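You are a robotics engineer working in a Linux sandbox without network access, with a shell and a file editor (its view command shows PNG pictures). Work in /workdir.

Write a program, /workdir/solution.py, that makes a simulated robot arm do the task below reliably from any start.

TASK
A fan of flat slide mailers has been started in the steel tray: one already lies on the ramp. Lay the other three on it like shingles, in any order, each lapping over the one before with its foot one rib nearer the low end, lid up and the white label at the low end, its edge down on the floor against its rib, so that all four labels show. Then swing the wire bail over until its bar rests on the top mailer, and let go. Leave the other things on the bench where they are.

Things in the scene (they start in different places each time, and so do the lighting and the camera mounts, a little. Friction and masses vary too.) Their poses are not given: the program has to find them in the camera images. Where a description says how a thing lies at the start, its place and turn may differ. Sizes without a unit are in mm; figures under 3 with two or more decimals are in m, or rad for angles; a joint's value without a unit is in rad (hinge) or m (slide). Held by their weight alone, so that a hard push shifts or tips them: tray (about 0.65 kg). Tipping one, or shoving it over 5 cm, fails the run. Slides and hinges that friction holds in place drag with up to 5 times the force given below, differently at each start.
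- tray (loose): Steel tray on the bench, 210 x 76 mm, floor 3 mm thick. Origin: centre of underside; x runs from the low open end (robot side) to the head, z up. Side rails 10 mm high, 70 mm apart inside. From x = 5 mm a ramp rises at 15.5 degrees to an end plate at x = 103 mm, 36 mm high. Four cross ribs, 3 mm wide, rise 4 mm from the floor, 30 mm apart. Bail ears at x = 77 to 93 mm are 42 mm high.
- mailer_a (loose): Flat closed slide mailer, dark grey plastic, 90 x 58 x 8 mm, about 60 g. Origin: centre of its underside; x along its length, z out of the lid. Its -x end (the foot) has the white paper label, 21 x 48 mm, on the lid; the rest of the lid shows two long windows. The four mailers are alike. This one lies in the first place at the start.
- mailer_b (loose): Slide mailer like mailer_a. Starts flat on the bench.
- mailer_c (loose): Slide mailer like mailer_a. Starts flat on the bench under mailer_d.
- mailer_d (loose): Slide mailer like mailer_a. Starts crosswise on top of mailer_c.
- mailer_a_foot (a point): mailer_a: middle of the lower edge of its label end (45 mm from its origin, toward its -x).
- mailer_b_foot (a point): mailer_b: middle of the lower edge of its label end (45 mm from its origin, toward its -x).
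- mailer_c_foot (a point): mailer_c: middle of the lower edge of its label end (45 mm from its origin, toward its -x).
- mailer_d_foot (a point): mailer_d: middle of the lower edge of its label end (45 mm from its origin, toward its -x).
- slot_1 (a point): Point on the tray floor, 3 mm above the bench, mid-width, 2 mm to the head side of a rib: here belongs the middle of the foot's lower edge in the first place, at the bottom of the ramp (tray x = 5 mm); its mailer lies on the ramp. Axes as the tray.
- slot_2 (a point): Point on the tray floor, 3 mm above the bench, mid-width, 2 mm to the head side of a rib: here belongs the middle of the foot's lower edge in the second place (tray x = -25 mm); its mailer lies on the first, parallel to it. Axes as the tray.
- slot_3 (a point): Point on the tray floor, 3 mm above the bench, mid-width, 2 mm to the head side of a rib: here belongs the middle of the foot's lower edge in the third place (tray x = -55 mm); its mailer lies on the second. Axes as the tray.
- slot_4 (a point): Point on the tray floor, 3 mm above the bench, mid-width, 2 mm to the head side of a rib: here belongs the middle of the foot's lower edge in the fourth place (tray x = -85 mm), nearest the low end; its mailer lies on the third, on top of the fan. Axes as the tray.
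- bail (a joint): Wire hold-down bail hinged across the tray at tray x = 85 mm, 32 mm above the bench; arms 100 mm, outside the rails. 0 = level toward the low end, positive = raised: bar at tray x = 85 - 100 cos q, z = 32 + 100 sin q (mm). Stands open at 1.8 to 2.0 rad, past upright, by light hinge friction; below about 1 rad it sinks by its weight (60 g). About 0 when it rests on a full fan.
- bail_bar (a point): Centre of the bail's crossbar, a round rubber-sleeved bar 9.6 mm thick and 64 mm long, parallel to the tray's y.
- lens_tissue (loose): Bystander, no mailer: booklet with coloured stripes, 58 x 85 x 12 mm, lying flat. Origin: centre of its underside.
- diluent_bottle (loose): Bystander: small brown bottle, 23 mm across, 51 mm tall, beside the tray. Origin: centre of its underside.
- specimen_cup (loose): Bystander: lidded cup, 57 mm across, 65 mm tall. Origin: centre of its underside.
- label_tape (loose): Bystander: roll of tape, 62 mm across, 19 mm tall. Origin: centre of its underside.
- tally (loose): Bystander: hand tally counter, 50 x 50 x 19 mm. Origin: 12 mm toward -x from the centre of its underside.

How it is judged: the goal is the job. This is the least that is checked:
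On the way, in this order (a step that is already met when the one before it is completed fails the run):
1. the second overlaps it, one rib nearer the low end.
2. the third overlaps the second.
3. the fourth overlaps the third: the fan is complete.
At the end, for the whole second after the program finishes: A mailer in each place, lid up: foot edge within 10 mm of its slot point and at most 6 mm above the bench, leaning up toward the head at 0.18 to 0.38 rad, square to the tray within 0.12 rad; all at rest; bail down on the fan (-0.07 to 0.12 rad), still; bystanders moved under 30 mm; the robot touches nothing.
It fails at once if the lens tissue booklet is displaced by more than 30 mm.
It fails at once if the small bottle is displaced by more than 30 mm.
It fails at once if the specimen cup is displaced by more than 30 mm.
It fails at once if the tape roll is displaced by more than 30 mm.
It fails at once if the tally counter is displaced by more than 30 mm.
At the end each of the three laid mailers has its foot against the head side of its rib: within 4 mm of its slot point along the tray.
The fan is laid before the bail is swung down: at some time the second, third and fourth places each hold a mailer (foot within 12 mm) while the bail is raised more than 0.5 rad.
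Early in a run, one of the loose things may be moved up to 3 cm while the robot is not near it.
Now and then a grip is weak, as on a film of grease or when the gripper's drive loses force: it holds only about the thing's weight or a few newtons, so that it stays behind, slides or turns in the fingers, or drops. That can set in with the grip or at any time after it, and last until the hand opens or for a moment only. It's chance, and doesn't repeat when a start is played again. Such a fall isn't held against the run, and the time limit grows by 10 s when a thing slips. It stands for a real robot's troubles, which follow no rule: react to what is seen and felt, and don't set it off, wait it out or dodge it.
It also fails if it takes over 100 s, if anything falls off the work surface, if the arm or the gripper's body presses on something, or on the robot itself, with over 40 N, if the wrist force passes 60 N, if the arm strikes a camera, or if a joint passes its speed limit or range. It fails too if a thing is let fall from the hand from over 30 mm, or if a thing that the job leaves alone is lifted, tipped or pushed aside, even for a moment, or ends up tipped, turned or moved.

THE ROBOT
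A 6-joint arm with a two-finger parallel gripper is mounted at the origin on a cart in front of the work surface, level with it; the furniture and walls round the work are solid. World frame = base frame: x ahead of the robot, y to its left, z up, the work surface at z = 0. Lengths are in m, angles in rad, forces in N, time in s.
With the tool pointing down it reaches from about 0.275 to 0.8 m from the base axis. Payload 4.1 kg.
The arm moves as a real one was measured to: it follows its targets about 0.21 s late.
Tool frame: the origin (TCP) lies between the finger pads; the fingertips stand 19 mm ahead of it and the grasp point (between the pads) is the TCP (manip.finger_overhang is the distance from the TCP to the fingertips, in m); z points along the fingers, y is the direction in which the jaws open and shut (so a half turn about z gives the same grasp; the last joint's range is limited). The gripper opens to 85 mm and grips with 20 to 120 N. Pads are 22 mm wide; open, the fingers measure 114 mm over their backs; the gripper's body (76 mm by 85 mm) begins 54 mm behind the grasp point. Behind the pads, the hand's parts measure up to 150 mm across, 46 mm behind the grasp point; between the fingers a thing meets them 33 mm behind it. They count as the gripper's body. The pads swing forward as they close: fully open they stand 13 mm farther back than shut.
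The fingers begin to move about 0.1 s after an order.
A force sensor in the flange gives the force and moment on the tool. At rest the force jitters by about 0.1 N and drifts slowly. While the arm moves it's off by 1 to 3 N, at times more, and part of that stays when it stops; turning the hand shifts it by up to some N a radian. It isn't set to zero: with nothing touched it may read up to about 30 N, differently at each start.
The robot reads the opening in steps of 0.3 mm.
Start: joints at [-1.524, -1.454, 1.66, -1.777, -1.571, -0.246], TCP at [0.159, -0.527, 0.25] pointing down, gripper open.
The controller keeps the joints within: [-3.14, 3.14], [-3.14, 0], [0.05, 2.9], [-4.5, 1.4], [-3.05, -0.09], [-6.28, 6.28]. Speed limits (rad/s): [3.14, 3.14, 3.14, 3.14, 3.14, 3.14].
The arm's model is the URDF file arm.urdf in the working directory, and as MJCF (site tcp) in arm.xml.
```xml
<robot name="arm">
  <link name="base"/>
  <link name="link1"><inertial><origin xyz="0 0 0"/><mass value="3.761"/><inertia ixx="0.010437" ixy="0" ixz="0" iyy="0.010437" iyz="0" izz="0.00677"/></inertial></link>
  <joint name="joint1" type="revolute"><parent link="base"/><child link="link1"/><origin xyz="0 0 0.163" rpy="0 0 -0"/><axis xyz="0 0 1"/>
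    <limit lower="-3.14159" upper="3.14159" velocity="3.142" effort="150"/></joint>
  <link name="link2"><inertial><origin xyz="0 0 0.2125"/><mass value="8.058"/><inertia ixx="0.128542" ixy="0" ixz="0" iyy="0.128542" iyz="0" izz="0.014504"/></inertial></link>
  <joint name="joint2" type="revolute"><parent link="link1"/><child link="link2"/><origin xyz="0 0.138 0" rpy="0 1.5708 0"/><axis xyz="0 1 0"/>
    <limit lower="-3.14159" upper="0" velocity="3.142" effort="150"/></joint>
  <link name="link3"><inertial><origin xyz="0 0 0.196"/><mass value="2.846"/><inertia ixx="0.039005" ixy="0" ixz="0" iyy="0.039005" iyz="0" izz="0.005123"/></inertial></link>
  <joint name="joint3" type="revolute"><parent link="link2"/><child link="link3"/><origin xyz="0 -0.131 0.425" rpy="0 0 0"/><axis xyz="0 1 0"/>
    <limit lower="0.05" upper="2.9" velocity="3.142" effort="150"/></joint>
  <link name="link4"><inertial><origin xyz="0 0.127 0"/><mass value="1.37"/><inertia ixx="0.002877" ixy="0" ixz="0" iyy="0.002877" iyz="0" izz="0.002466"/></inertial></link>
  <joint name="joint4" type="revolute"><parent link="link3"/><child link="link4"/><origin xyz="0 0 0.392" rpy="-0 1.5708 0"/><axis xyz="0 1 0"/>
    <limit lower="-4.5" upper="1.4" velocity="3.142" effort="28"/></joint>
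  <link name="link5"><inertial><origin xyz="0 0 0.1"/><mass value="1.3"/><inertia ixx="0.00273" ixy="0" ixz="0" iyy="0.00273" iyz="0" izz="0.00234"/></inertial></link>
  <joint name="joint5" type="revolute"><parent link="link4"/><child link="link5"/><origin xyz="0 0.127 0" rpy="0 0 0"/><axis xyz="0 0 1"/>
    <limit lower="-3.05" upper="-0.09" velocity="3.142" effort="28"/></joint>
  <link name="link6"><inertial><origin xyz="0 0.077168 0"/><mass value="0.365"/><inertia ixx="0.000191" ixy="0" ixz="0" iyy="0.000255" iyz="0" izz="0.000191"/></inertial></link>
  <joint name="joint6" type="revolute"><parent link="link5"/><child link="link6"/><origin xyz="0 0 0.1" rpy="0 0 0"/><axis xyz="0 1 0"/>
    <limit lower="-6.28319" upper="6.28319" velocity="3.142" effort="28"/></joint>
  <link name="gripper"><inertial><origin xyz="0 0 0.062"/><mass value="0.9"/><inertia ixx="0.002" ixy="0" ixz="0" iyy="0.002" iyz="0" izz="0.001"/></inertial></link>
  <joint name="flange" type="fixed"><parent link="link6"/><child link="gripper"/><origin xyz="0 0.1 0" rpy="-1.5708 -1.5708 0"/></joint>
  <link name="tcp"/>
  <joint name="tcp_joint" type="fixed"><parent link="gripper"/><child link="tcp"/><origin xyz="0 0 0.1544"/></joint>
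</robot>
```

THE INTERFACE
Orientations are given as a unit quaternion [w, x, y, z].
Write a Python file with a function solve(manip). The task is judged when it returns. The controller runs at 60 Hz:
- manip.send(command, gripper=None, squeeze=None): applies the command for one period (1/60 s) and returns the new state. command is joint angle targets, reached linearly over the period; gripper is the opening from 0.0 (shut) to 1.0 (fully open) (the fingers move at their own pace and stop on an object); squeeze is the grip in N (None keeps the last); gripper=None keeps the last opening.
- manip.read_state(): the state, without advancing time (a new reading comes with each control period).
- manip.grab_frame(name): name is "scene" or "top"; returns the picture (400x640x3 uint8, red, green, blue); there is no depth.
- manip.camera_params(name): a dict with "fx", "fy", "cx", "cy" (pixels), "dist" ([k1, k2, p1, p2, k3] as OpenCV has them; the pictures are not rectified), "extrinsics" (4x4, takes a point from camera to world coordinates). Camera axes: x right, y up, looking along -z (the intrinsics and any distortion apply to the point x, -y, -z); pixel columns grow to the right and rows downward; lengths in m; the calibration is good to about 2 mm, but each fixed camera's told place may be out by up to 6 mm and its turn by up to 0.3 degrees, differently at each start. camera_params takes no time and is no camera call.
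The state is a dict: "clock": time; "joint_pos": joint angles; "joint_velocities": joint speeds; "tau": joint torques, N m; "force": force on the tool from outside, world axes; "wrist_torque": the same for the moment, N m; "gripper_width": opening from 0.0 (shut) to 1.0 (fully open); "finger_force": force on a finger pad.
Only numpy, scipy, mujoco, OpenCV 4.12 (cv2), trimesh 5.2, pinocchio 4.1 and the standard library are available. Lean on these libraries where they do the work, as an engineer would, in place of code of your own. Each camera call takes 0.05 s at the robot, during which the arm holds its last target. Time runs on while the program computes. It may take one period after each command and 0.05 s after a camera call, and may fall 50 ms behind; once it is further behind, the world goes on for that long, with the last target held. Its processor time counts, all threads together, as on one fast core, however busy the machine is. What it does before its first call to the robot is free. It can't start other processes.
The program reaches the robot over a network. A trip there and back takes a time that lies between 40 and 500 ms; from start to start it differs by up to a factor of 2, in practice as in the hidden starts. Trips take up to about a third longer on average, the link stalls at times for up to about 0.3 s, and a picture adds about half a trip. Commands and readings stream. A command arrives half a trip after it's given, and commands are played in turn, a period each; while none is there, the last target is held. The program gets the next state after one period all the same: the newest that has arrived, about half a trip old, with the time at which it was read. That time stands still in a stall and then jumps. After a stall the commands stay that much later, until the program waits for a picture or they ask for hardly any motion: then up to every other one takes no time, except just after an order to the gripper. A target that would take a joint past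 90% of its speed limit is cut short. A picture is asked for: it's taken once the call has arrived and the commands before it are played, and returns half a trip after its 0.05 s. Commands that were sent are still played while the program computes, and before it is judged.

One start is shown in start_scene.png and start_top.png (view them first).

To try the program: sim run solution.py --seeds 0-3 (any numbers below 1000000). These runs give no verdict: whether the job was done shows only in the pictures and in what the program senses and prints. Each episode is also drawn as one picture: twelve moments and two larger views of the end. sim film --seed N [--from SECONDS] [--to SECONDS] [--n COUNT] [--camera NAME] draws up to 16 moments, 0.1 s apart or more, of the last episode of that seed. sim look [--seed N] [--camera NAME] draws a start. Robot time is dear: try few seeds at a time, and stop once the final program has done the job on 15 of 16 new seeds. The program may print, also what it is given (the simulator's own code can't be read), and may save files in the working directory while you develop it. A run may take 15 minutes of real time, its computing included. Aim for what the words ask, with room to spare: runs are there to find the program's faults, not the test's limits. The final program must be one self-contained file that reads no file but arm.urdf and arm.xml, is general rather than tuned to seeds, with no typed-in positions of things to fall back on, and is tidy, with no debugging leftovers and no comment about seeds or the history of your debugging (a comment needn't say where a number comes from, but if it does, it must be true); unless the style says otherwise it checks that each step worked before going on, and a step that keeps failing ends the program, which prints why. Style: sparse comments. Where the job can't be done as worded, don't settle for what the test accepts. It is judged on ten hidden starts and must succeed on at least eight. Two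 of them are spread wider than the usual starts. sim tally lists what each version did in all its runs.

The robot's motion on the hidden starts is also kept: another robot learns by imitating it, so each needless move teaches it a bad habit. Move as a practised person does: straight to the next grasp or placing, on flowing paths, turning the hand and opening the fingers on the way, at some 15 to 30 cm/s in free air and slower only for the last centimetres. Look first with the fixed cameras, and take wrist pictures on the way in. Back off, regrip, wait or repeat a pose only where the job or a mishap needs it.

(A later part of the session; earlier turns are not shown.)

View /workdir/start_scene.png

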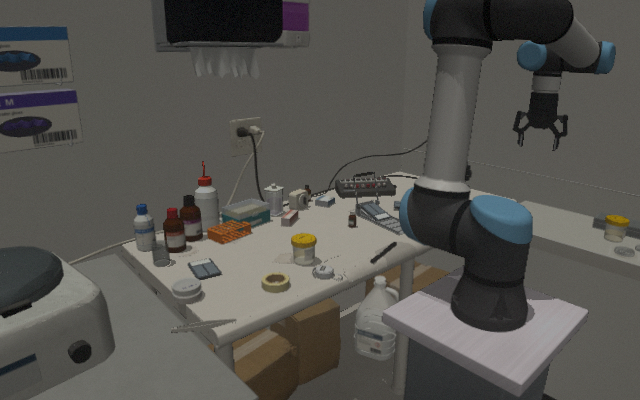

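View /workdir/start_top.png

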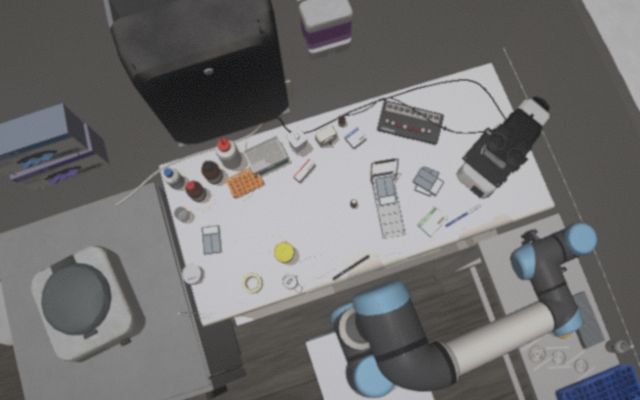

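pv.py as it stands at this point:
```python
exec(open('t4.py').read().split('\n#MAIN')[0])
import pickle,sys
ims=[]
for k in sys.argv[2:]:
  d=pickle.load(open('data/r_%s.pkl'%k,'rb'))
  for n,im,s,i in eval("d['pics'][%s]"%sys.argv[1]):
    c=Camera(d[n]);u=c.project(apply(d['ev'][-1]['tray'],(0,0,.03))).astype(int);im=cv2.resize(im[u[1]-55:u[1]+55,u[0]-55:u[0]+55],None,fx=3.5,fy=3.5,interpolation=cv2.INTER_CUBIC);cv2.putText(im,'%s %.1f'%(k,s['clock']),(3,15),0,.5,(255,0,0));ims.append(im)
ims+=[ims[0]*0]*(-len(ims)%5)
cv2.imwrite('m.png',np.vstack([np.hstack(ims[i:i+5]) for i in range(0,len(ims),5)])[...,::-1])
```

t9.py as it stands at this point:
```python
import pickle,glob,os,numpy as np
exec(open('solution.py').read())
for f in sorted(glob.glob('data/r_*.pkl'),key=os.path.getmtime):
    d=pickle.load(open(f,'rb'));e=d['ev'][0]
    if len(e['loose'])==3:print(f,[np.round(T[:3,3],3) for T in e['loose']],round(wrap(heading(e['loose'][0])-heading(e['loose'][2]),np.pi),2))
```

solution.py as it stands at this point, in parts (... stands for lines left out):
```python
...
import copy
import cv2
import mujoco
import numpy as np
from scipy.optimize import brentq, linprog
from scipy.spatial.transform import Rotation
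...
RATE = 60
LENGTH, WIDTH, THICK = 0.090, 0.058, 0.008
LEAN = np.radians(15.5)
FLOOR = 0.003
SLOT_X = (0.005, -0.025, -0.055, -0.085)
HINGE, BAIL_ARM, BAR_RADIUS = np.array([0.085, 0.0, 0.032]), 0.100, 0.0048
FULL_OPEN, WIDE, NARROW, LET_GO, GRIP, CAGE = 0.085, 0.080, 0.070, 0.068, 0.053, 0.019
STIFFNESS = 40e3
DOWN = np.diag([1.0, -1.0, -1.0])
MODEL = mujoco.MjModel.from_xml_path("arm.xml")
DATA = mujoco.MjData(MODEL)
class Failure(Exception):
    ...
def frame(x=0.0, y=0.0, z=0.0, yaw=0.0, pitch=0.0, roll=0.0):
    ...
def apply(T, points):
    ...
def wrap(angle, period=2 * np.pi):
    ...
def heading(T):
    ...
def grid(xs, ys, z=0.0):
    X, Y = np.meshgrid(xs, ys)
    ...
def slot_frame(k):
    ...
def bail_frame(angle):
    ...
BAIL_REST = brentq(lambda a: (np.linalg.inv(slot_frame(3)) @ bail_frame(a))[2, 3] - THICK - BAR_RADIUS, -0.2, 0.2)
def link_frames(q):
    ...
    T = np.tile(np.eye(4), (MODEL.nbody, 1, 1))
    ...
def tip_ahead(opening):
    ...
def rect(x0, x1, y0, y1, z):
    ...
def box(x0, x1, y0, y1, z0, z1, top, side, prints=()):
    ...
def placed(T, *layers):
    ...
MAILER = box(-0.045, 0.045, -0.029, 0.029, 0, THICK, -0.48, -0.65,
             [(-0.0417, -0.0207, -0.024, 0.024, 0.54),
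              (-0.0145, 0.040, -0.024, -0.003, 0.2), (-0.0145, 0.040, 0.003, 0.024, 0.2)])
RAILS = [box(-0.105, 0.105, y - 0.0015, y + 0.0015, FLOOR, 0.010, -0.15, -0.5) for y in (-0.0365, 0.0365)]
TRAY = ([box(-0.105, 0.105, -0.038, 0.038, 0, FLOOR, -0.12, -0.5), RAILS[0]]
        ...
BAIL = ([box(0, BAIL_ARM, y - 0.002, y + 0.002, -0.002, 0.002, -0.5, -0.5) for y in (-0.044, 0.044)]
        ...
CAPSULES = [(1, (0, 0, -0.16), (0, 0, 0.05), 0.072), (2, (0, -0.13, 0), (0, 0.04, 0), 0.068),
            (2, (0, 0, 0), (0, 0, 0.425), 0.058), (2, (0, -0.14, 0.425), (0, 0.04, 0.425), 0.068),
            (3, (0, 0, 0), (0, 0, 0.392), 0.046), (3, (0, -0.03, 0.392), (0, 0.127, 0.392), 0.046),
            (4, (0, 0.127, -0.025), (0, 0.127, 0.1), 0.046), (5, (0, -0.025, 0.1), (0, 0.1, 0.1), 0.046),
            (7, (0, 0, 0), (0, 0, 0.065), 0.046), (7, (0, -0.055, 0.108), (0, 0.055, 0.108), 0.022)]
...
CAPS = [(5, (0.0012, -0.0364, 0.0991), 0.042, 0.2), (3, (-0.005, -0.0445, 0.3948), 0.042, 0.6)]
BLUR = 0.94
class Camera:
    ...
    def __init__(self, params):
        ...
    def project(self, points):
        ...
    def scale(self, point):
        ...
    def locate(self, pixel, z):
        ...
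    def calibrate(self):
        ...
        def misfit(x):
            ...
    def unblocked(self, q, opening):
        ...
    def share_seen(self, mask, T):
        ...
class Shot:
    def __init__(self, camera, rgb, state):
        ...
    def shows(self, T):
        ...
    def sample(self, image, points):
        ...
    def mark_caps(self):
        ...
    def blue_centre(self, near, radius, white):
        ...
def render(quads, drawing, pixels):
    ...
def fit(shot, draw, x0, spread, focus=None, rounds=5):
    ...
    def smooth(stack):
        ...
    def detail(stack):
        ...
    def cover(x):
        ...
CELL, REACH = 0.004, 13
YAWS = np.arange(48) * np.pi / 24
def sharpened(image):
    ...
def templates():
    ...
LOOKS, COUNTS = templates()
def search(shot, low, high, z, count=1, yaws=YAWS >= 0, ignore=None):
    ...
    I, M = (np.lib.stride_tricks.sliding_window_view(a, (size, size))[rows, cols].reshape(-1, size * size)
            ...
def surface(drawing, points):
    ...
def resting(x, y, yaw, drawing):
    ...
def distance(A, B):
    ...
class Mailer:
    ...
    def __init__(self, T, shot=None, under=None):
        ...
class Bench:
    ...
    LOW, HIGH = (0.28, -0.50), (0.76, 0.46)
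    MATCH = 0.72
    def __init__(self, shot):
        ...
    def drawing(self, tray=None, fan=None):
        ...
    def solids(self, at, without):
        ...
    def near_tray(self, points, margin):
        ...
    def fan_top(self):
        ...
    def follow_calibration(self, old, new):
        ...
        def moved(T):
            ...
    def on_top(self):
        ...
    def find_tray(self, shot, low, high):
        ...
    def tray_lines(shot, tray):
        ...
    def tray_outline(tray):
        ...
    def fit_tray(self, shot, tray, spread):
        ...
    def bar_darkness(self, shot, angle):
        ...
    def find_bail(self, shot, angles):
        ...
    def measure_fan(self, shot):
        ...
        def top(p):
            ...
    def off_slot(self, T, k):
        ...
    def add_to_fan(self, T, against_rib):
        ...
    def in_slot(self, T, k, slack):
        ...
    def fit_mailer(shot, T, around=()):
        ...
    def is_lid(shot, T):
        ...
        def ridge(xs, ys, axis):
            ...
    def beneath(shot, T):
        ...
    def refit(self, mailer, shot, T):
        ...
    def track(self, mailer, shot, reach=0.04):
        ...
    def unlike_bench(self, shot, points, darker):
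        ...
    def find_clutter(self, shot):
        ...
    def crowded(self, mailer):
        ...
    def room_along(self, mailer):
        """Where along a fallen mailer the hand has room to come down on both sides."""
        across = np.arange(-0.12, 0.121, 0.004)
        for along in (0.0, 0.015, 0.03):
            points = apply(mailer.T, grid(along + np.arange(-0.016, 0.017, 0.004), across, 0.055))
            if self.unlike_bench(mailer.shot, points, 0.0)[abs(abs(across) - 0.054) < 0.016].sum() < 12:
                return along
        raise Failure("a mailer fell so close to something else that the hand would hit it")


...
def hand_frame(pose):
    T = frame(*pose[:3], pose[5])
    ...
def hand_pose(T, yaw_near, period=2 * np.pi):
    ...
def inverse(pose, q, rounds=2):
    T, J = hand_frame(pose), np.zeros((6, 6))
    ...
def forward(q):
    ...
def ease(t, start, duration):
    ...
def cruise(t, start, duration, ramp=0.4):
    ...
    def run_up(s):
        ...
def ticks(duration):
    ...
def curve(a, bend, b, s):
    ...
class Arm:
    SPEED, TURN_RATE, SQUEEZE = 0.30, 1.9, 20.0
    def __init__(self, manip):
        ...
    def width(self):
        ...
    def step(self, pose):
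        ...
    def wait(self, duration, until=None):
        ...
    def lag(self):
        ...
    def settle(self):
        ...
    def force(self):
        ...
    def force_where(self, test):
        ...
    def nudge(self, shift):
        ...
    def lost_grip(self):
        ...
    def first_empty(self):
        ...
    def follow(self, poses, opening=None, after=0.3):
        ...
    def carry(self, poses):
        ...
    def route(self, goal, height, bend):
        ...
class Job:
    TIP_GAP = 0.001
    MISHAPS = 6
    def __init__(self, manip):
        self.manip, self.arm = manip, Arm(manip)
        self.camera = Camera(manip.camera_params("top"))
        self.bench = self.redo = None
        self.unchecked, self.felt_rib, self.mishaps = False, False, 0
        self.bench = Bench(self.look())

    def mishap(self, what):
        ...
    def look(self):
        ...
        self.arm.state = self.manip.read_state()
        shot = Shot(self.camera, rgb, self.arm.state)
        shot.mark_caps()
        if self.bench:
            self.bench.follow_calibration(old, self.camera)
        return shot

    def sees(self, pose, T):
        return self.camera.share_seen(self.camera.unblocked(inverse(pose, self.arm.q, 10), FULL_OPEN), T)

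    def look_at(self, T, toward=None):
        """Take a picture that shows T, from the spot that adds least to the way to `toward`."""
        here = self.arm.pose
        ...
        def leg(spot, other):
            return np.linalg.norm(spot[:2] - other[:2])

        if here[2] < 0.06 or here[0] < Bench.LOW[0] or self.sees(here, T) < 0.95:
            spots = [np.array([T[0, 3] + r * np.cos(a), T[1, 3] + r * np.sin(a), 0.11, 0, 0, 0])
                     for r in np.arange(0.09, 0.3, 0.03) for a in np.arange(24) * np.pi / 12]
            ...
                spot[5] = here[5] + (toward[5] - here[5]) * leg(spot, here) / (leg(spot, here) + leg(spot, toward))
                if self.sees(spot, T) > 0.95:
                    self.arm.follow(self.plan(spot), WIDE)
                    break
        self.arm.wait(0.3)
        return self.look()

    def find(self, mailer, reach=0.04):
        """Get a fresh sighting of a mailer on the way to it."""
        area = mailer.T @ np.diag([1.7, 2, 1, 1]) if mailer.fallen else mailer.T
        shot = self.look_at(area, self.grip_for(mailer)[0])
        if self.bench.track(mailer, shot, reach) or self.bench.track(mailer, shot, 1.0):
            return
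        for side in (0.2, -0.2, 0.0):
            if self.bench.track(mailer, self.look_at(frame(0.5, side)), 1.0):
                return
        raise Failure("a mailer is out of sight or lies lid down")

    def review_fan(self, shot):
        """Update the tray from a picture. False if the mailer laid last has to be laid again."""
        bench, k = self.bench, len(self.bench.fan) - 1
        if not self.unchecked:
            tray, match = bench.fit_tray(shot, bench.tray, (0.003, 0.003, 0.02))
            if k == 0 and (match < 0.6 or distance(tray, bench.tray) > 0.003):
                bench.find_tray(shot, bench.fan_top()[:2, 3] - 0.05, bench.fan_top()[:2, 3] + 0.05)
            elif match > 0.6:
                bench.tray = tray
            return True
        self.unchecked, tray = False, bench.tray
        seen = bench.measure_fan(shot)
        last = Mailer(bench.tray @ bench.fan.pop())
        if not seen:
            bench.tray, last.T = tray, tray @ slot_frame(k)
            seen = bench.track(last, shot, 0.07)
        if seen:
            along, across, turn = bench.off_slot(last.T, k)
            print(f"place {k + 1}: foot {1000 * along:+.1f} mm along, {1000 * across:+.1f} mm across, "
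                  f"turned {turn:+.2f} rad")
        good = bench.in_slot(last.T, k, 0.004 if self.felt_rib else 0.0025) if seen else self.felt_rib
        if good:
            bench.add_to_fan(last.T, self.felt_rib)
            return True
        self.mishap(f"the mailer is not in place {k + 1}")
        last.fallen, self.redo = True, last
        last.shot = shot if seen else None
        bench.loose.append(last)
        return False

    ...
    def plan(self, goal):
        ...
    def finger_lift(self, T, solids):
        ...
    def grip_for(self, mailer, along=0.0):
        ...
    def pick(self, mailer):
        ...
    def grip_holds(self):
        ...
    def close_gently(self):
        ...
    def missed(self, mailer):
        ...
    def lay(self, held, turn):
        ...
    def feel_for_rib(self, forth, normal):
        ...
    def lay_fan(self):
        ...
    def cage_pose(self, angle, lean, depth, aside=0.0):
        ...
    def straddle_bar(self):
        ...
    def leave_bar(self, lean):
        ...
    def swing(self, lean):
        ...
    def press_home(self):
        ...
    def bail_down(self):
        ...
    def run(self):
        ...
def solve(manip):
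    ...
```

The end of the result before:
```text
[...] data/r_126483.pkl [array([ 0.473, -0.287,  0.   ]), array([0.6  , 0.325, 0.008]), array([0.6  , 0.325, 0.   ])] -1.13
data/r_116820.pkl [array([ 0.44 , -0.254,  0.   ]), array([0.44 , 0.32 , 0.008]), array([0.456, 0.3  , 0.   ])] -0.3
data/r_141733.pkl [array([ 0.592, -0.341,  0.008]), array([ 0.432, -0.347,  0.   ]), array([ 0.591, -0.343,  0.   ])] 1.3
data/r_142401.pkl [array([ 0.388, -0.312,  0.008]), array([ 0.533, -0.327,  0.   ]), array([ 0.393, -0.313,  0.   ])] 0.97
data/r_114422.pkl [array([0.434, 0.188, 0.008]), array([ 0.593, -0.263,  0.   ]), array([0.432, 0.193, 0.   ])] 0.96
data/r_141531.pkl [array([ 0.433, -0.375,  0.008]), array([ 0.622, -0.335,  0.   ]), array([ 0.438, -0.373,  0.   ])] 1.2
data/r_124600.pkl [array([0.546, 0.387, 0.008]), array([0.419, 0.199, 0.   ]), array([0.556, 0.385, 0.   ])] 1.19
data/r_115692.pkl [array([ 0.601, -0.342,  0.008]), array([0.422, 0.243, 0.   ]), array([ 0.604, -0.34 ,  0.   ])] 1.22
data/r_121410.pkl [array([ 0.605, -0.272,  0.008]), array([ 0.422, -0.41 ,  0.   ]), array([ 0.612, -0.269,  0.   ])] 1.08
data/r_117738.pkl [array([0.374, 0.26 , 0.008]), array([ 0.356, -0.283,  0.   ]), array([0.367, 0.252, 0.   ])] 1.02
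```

```bash
cd /workdir && (cat solution.py; echo "PLAN={0:('drop',.06),2:('shift',(0,0,.003)),3:('drop',.12)}"; cat inject.py wrap.py) > dev2.py; sim run dev2.py --seeds 12-14
```

```text
seed 12: ran (42.33 s, 0.68 s of it while the program computed)
  peaks (forces smoothed over 0.04 s; joint_speed as a share of its limit): {'wrist_N': 24.02, 'joint_speed': 0.65}
  printed:
      [find 0.1-2.6]
      [pick 2.6-4.8]
      [lay 4.8-7.7]
    the mailer slipped out of the fingers
      [find 7.7-9.1]
      [pick 9.1-11.6]
      [lay 11.6-13.8]
    place 2: foot +1.3 mm along, -0.5 mm across, turned -0.01 rad
      [pick 13.8-16.4]
    place 3: foot +1.4 mm along, +1.9 mm across, turned -0.03 rad
      [lay 16.4-22.7]
      [pick 22.7-25.1]
      [lay 25.1-26.6]
    the mailer slipped out of the fingers
      [find 26.6-28.1]
      [pick 28.1-30.7]
      [lay 30.7-33.3]
    place 4: foot +0.5 mm along, +0.5 mm across, turned +0.01 rad
      [swing 35.5-37.7]
      [press_home 37.7-40.1]
    The fan is laid and the bail is down.
    log 121410
seed 13: stopped at 30.78 s: the force at the wrist passed 60 N (30.78 s, 0.67 s of it while the program computed)
  peaks (forces smoothed over 0.04 s; joint_speed as a share of its limit): {'wrist_N': 69.67, 'joint_speed': 0.61}
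  printed:
      [find 0.1-3.8]
      [pick 3.8-5.7]
      [lay 5.7-8.0]
    the mailer slipped out of the fingers
      [find 8.0-9.4]
      [pick 9.4-11.9]
      [lay 11.9-14.2]
    place 2: foot +1.2 mm along, +0.5 mm across, turned -0.01 rad
      [pick 14.2-17.1]
    place 3: foot +1.4 mm along, -0.1 mm across, turned -0.01 rad
      [lay 17.1-23.3]
      [pick 23.3-25.8]
      [lay 25.8-28.0]
    the mailer slipped out of the fingers
      [find 28.0-29.3]
seed 14: ran (13.72 s, 1.67 s of it while the program computed)
  peaks (forces smoothed over 0.04 s; joint_speed as a share of its limit): {'wrist_N': 4.37, 'joint_speed': 0.59}
  printed:
      [find 0.2-2.5]
      [pick 2.5-4.6]
      [lay 4.6-7.2]
    the mailer slipped out of the fingers
    Stopped: a mailer is out of sight or lies lid down
    log 116566
seed 12 drawn, picture: /workdir/pics/film_56_12.png
seed 13 drawn, picture: /workdir/pics/film_56_13.png
seed 14 drawn, picture: /workdir/pics/film_56_14.png
3 run
```

```bash
cd /workdir && OMP_NUM_THREADS=1 python3 pv.py 2: 116566; sim film --seed 13 --from 27.3 --to 30.8 --n 4 --camera top; python3 - <<'E'
import cv2,glob,os
f=max(glob.glob('pics/part_*_13.png'),key=os.path.getmtime);im=cv2.imread(f);print(f,im.shape)
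E
```

View /workdir/m.png

View /workdir/pics/film_56_13.png

```text
picture: /workdir/pics/part_9_13.png
pics/part_9_13.png (900, 1200, 3)
```

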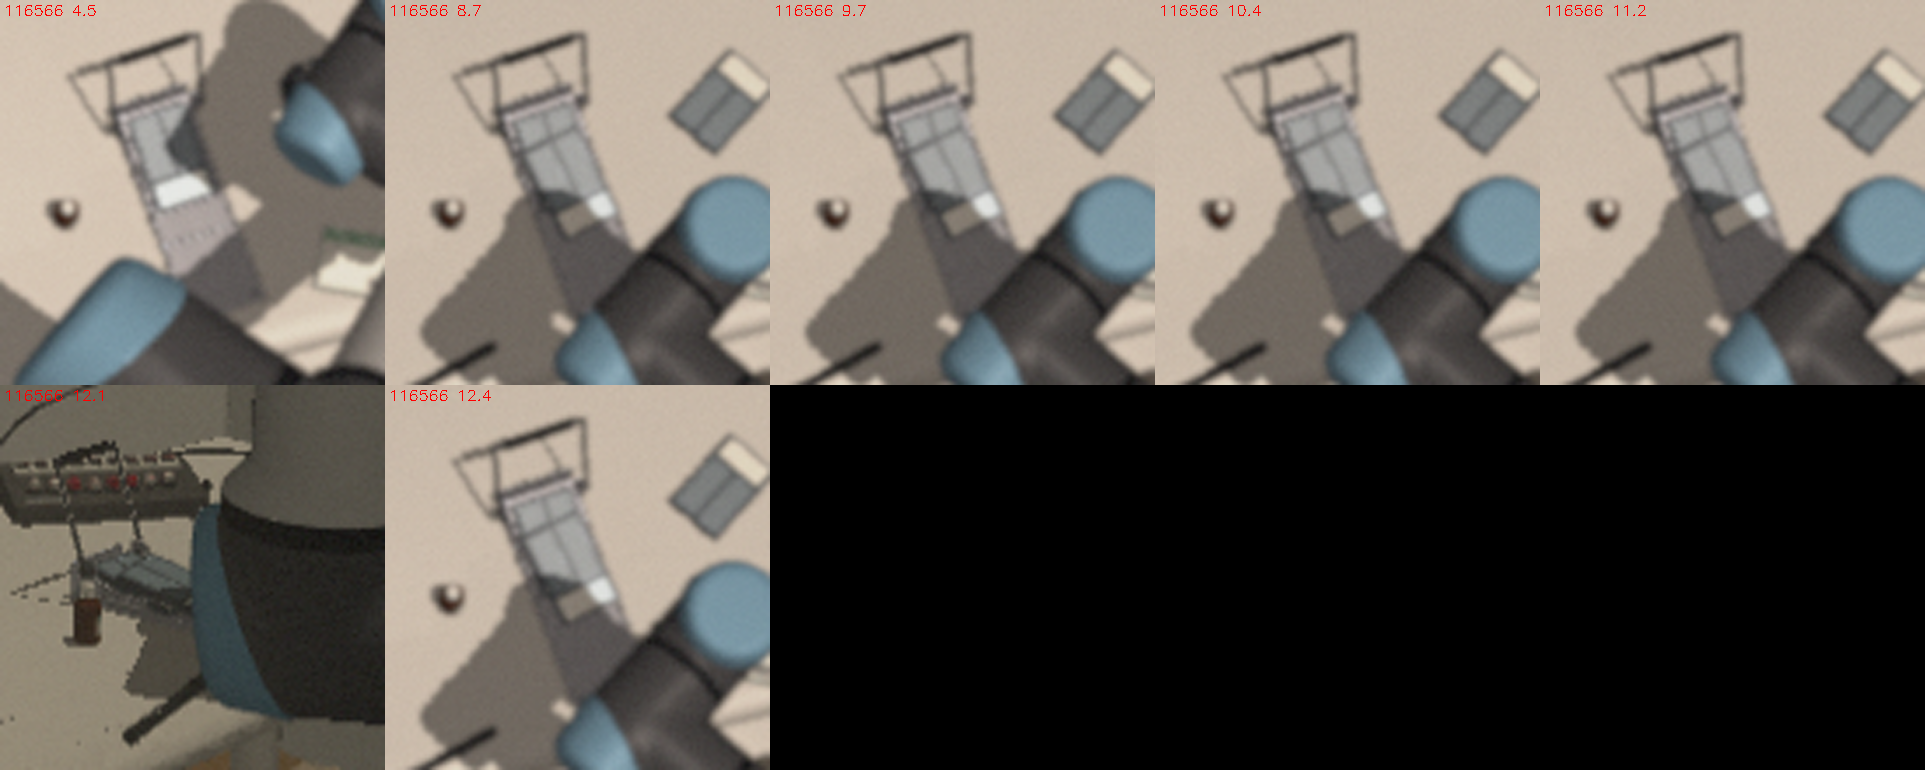

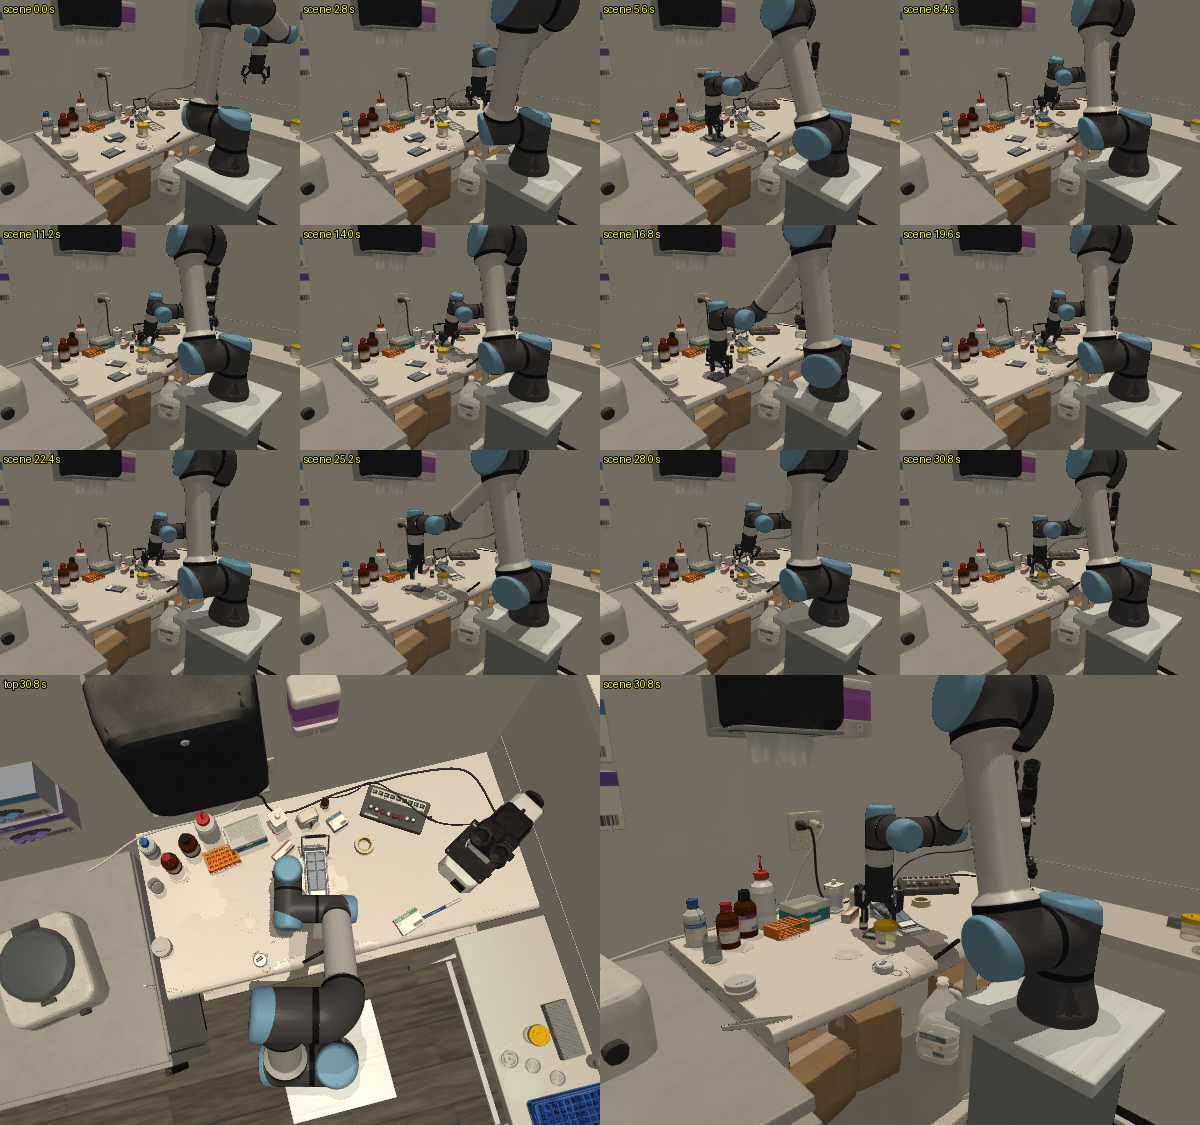

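```bash
cd /workdir && sim film --seed 13 --from 28.9 --to 30.7 --n 4 --camera top; python3 - <<'E'
import cv2,glob,os,numpy as np
f=max(glob.glob('pics/part_*_13.png'),key=os.path.getmtime);im=cv2.imread(f)
t=[im[r*450+130:r*450+310,c*600+210:c*600+390] for r in(0,1) for c in (0,1)]
cv2.imwrite('m.png',cv2.resize(np.hstack(t),None,fx=2.6,fy=2.6,interpolation=cv2.INTER_CUBIC))
E
```

View /workdir/m.png

```text
picture: /workdir/pics/part_10_13.png
```

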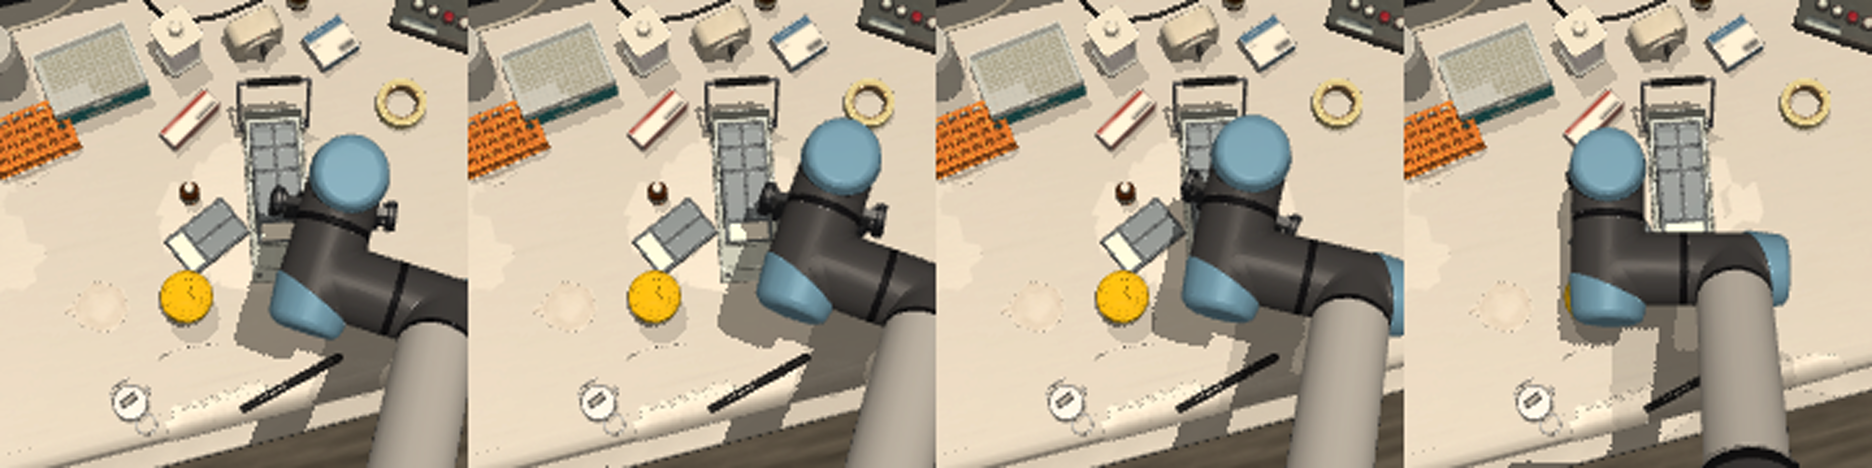

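```bash
cd /workdir && cat > t9.py <<'E'
import pickle,glob,os,numpy as np
exec(open('solution.py').read())
np.set_printoptions(precision=3,suppress=True,linewidth=200)
d=pickle.load(open('data/r_116566.pkl','rb'));c=Camera(d['top']);S=[]
for n,im,s,i in d['pics'][:4]:
    sh=Shot(c,im,s);sh.mark_caps();S.append(sh)
b=Bench(S[0]);b.loose.pop(0);sh=S[3]
T=b.tray@slot_frame(1);m=Mailer(frame(*T[:2,3],0,heading(T)));b.loose.append(m);print(T[:3,3],heading(T))
for z in (0.008,0.025):
  f=search(sh,T[:2,3]-.1,T[:2,3]+.1,z,4);print(np.array(f))
U,sc=b.refit(m,sh,m.T);print(U[:3,3],sc,b.is_lid(sh,U))
E
OMP_NUM_THREADS=1 python3 t9.py; sed -n '/^LOOKS\|^def templates/,/^def search/p' solution.py | tail -12
```

```text
[ 0.466 -0.218  0.015] 0.0892294680775372
[[ 0.532  0.414 -0.15   3.796]
 [ 0.519  0.394 -0.122  3.796]
 [ 0.503  0.434 -0.214  2.094]
 [ 0.487  0.538 -0.206  3.142]]
[[ 0.528  0.41  -0.146  3.796]
 [ 0.504  0.534 -0.206  3.142]
 [ 0.495  0.43  -0.21   2.094]
 [ 0.475  0.482 -0.23   1.571]]
[ 0.469 -0.22   0.018] 0.6714246664771975 False
        along, across = (np.tanh((w - quad[0, i]) / 0.0036) - np.tanh((w - quad[2, i]) / 0.0036)
                         for i, w in enumerate((u, v)))
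        look += shade * along * across / 4
    look = np.array([sharpened(row.reshape(2 * REACH + 1, -1)).ravel() for row in look])
    counts = (abs(u) < 0.048) & (abs(v) < 0.032)
    return (look * counts).T.astype(np.float32), counts.T.astype(np.float32)


LOOKS, COUNTS = templates()


def search(shot, low, high, z, count=1, yaws=YAWS >= 0, ignore=None):
```

```bash
cd /workdir && python3 - <<'E'
p=open('part4.py').read()
old=p[p.index('    def find(self, mailer'):p.index('    def review_fan')]
new='''    def find(self, mailer, reach=0.04):
        """Get a fresh sighting of a mailer on the way to it. The arm or its shadow may hide it at first."""
        roomy, wide = np.diag([1.7, 2, 1, 1]), np.diag([3.5, 5, 1, 1])
        for area in (mailer.T @ roomy if mailer.fallen else mailer.T, mailer.T @ wide,
                     frame(0.5, 0.2) @ wide, frame(0.5, -0.2) @ wide):
            shot = self.look_at(area, self.grip_for(mailer)[0])
            if self.bench.track(mailer, shot, reach) or self.bench.track(mailer, shot, 1.0):
                return
        raise Failure("a mailer is out of sight or lies lid down")

'''
p=p.replace(old,new)
p=p.replace("np.arange(0.09, 0.3, 0.03)","np.arange(0.09, 0.4, 0.03)")
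p=p.replace("        self.bench = Bench(self.look())\n","        self.bench = self.survey()\n")
p=p.replace('''    def sees(self, pose, T):''','''    def survey(self):
        arm = self.arm
        try:
            return Bench(self.look())
        except Failure as reason:
            print(f"{reason}; drawing the arm and its shadow back")
        back = arm.pose * (0.3, 0.8, 1, 1, 1, 1)
        arm.follow(arm.pose + (back - arm.pose) * ease(ticks(1.0), 0, 1.0))
        arm.wait(0.3)
        return Bench(self.look())

    def sees(self, pose, T):''')
open('part4.py','w').write(p)
p=open('part2.py').read()
old=p[p.index('        for along in (0.0, 0.015, 0.03):'):p.index('        raise Failure("a mailer fell so')]
new='''        beside = abs(abs(across) - 0.054) < 0.016
        for along in (0.0, 0.018, 0.036):
            strips = [apply(mailer.T, grid(along + np.linspace(-0.012, 0.012, 7), across, z)) for z in (0.02, 0.06)]
            if sum(self.unlike_bench(mailer.shot, strip, 0.0)[beside].sum() for strip in strips) < 5:
                return along
'''
p=p.replace(old,new)
open('part2.py','w').write(p)
E
cat part[1-4].py > solution.py
cat > t9.py <<'E'
import pickle,glob,os,numpy as np
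exec(open('solution.py').read())
for f in sorted(glob.glob('data/r_*.pkl'),key=os.path.getmtime):
  d=pickle.load(open(f,'rb'));c=Camera(d['top']);S=[]
  for n,im,s,i in d['pics']:
    if n=='top':sh=Shot(c,im,s);sh.mark_caps();S.append(sh)
  b=Bench(S[0]);o=[]
  across = np.arange(-0.12, 0.121, 0.004);beside = abs(abs(across) - 0.054) < 0.016
  for sh in S:
   for T in [m.T for m in b.loose]+[b.tray@slot_frame(2)]:
    if sh.shows(T)>.9:
      strips = [apply(T, grid(np.linspace(-0.012, 0.012, 7), across, z)) for z in (0.02, 0.06)]
      o.append(int(sum(b.unlike_bench(sh, strip, 0.0)[beside].sum() for strip in strips)))
  print(f,o)
E
OMP_NUM_THREADS=1 python3 t9.py
```

```text
data/r_140435.pkl [0, 0, 0, 0, 0, 0, 0, 0, 0, 0, 0, 0, 0, 0, 0, 0, 0, 0, 0, 0, 0, 0, 0, 0, 0, 0, 0]
data/r_140211.pkl [0, 0, 0, 0, 0, 0, 0, 0, 0, 0, 0, 0, 0, 0, 0, 0, 0, 0, 0, 0, 0, 0, 0, 0, 0, 14]
data/r_126483.pkl [0, 0, 0, 0, 0, 0, 0, 0, 0, 0, 0, 0, 0, 0, 0, 0, 0, 0, 0, 0, 0, 0, 0, 0, 0, 0, 0, 0, 0, 0, 0, 62]
data/r_116820.pkl [0, 0, 0, 0, 0, 0, 0, 0, 0, 0, 0, 0, 0, 0, 0, 0, 0, 0, 0, 0, 0, 0, 0, 0, 0, 0]
data/r_141733.pkl [0, 0, 0, 0, 0, 0, 0, 0, 0, 0, 0, 0, 0, 0, 0, 0, 0, 0, 0]
data/r_142401.pkl [0, 0, 0, 0, 0, 0, 0, 0, 0, 0, 0, 0, 0, 0, 0, 0, 0, 0, 0, 0]
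data/r_114422.pkl [0, 0, 0, 0, 0, 0, 0, 0, 0, 0, 0, 0, 0, 0, 0, 0, 0, 0, 0, 0, 0, 0, 0, 0, 0, 0, 0]
data/r_141531.pkl [0, 0, 0, 0, 0, 0, 0, 0, 0, 0, 0, 0, 0, 0, 0, 0, 0, 0, 0, 0, 0, 0]
data/r_124600.pkl [0, 0, 0, 0, 0, 0, 0, 0, 0, 0, 0, 0, 0, 0, 0, 0, 0, 0, 0, 0, 0, 0, 0, 0, 0]
data/r_115692.pkl [0, 0, 0, 0, 0, 0, 0, 0, 0, 0, 0, 0, 0, 0, 0, 0, 0, 0, 0, 0, 0, 0, 0, 0, 0, 0]
data/r_117738.pkl [0, 0, 0, 0, 0, 0, 0, 0, 0, 0, 0, 0, 0, 0, 0, 0, 0, 0, 0, 0, 49, 0, 0, 0, 0, 0, 0, 0, 0, 0, 0, 0, 0, 0, 0, 0, 0, 0, 0]
data/r_116566.pkl [0, 0, 0, 0, 0, 0, 0, 0, 0, 0, 0, 0, 0, 0, 0, 0, 0, 0, 0, 0, 0, 0, 0, 0, 0, 0, 0, 0, 0, 0]
data/r_121410.pkl [0, 0, 0, 0, 0, 0, 0, 0, 0, 0, 0, 0, 0, 0, 0, 0, 0, 0, 0, 0, 0, 0, 0, 0, 0, 0, 0, 0, 0, 0, 0, 0, 0, 0, 0]
```

```bash
cd /workdir && (cat solution.py; cat <<'E'
PLAN={0:('drop',.06),2:('drop',.17)}
_B=Bench.__init__;_c=[0]
def _i(self,shot):
    _c[0]+=1
    if _c[0]==1: raise Failure('forced')
    _B(self,shot)
Bench.__init__=_i
E
cat inject.py wrap.py) > dev2.py; sim run dev2.py --seeds 14-15
```

```text
seed 14: stopped at 25.66 s: the force at the wrist passed 60 N (25.66 s, 1.17 s of it while the program computed)
  peaks (forces smoothed over 0.04 s; joint_speed as a share of its limit): {'wrist_N': 65.11, 'joint_speed': 0.59}
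  printed:
    forced; drawing the arm and its shadow back
      [find 1.7-4.3]
      [pick 4.3-6.3]
      [lay 6.3-7.0]
    the mailer slipped out of the fingers
      [find 7.0-8.7]
      [pick 8.7-10.7]
      [lay 10.7-15.0]
    place 2: foot +1.4 mm along, +1.1 mm across, turned +0.02 rad
      [pick 15.0-18.5]
      [lay 18.5-21.0]
    the mailer slipped out of the fingers
      [find 21.0-23.9]
seed 15: ran (19.07 s, 2.33 s of it while the program computed)
  peaks (forces smoothed over 0.04 s; joint_speed as a share of its limit): {'wrist_N': 26.04, 'joint_speed': 0.45}
  printed:
    forced; drawing the arm and its shadow back
      [find 1.6-5.3]
      [pick 5.3-7.3]
      [lay 7.3-10.5]
    the mailer slipped out of the fingers
    Stopped: a mailer is out of sight or lies lid down
    log 120329
seed 14 drawn, picture: /workdir/pics/film_58_14.png
seed 15 drawn, picture: /workdir/pics/film_58_15.png
2 run
```

```bash
cd /workdir && OMP_NUM_THREADS=1 python3 pv.py 2: 120329; cp m.png m2.png; sim film --seed 14 --from 21 --to 25.6 --n 4 --camera top; python3 - <<'E'
import cv2,glob,os,numpy as np
f=max(glob.glob('pics/part_*_14.png'),key=os.path.getmtime);im=cv2.imread(f)
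t=[im[r*450+130:r*450+330,c*600+190:c*600+390] for r in(0,1) for c in (0,1)]
cv2.imwrite('m.png',cv2.resize(np.hstack(t),None,fx=2.4,fy=2.4,interpolation=cv2.INTER_CUBIC))
E
```

View /workdir/m.png

View /workdir/m2.png

```text
picture: /workdir/pics/part_11_14.png
```

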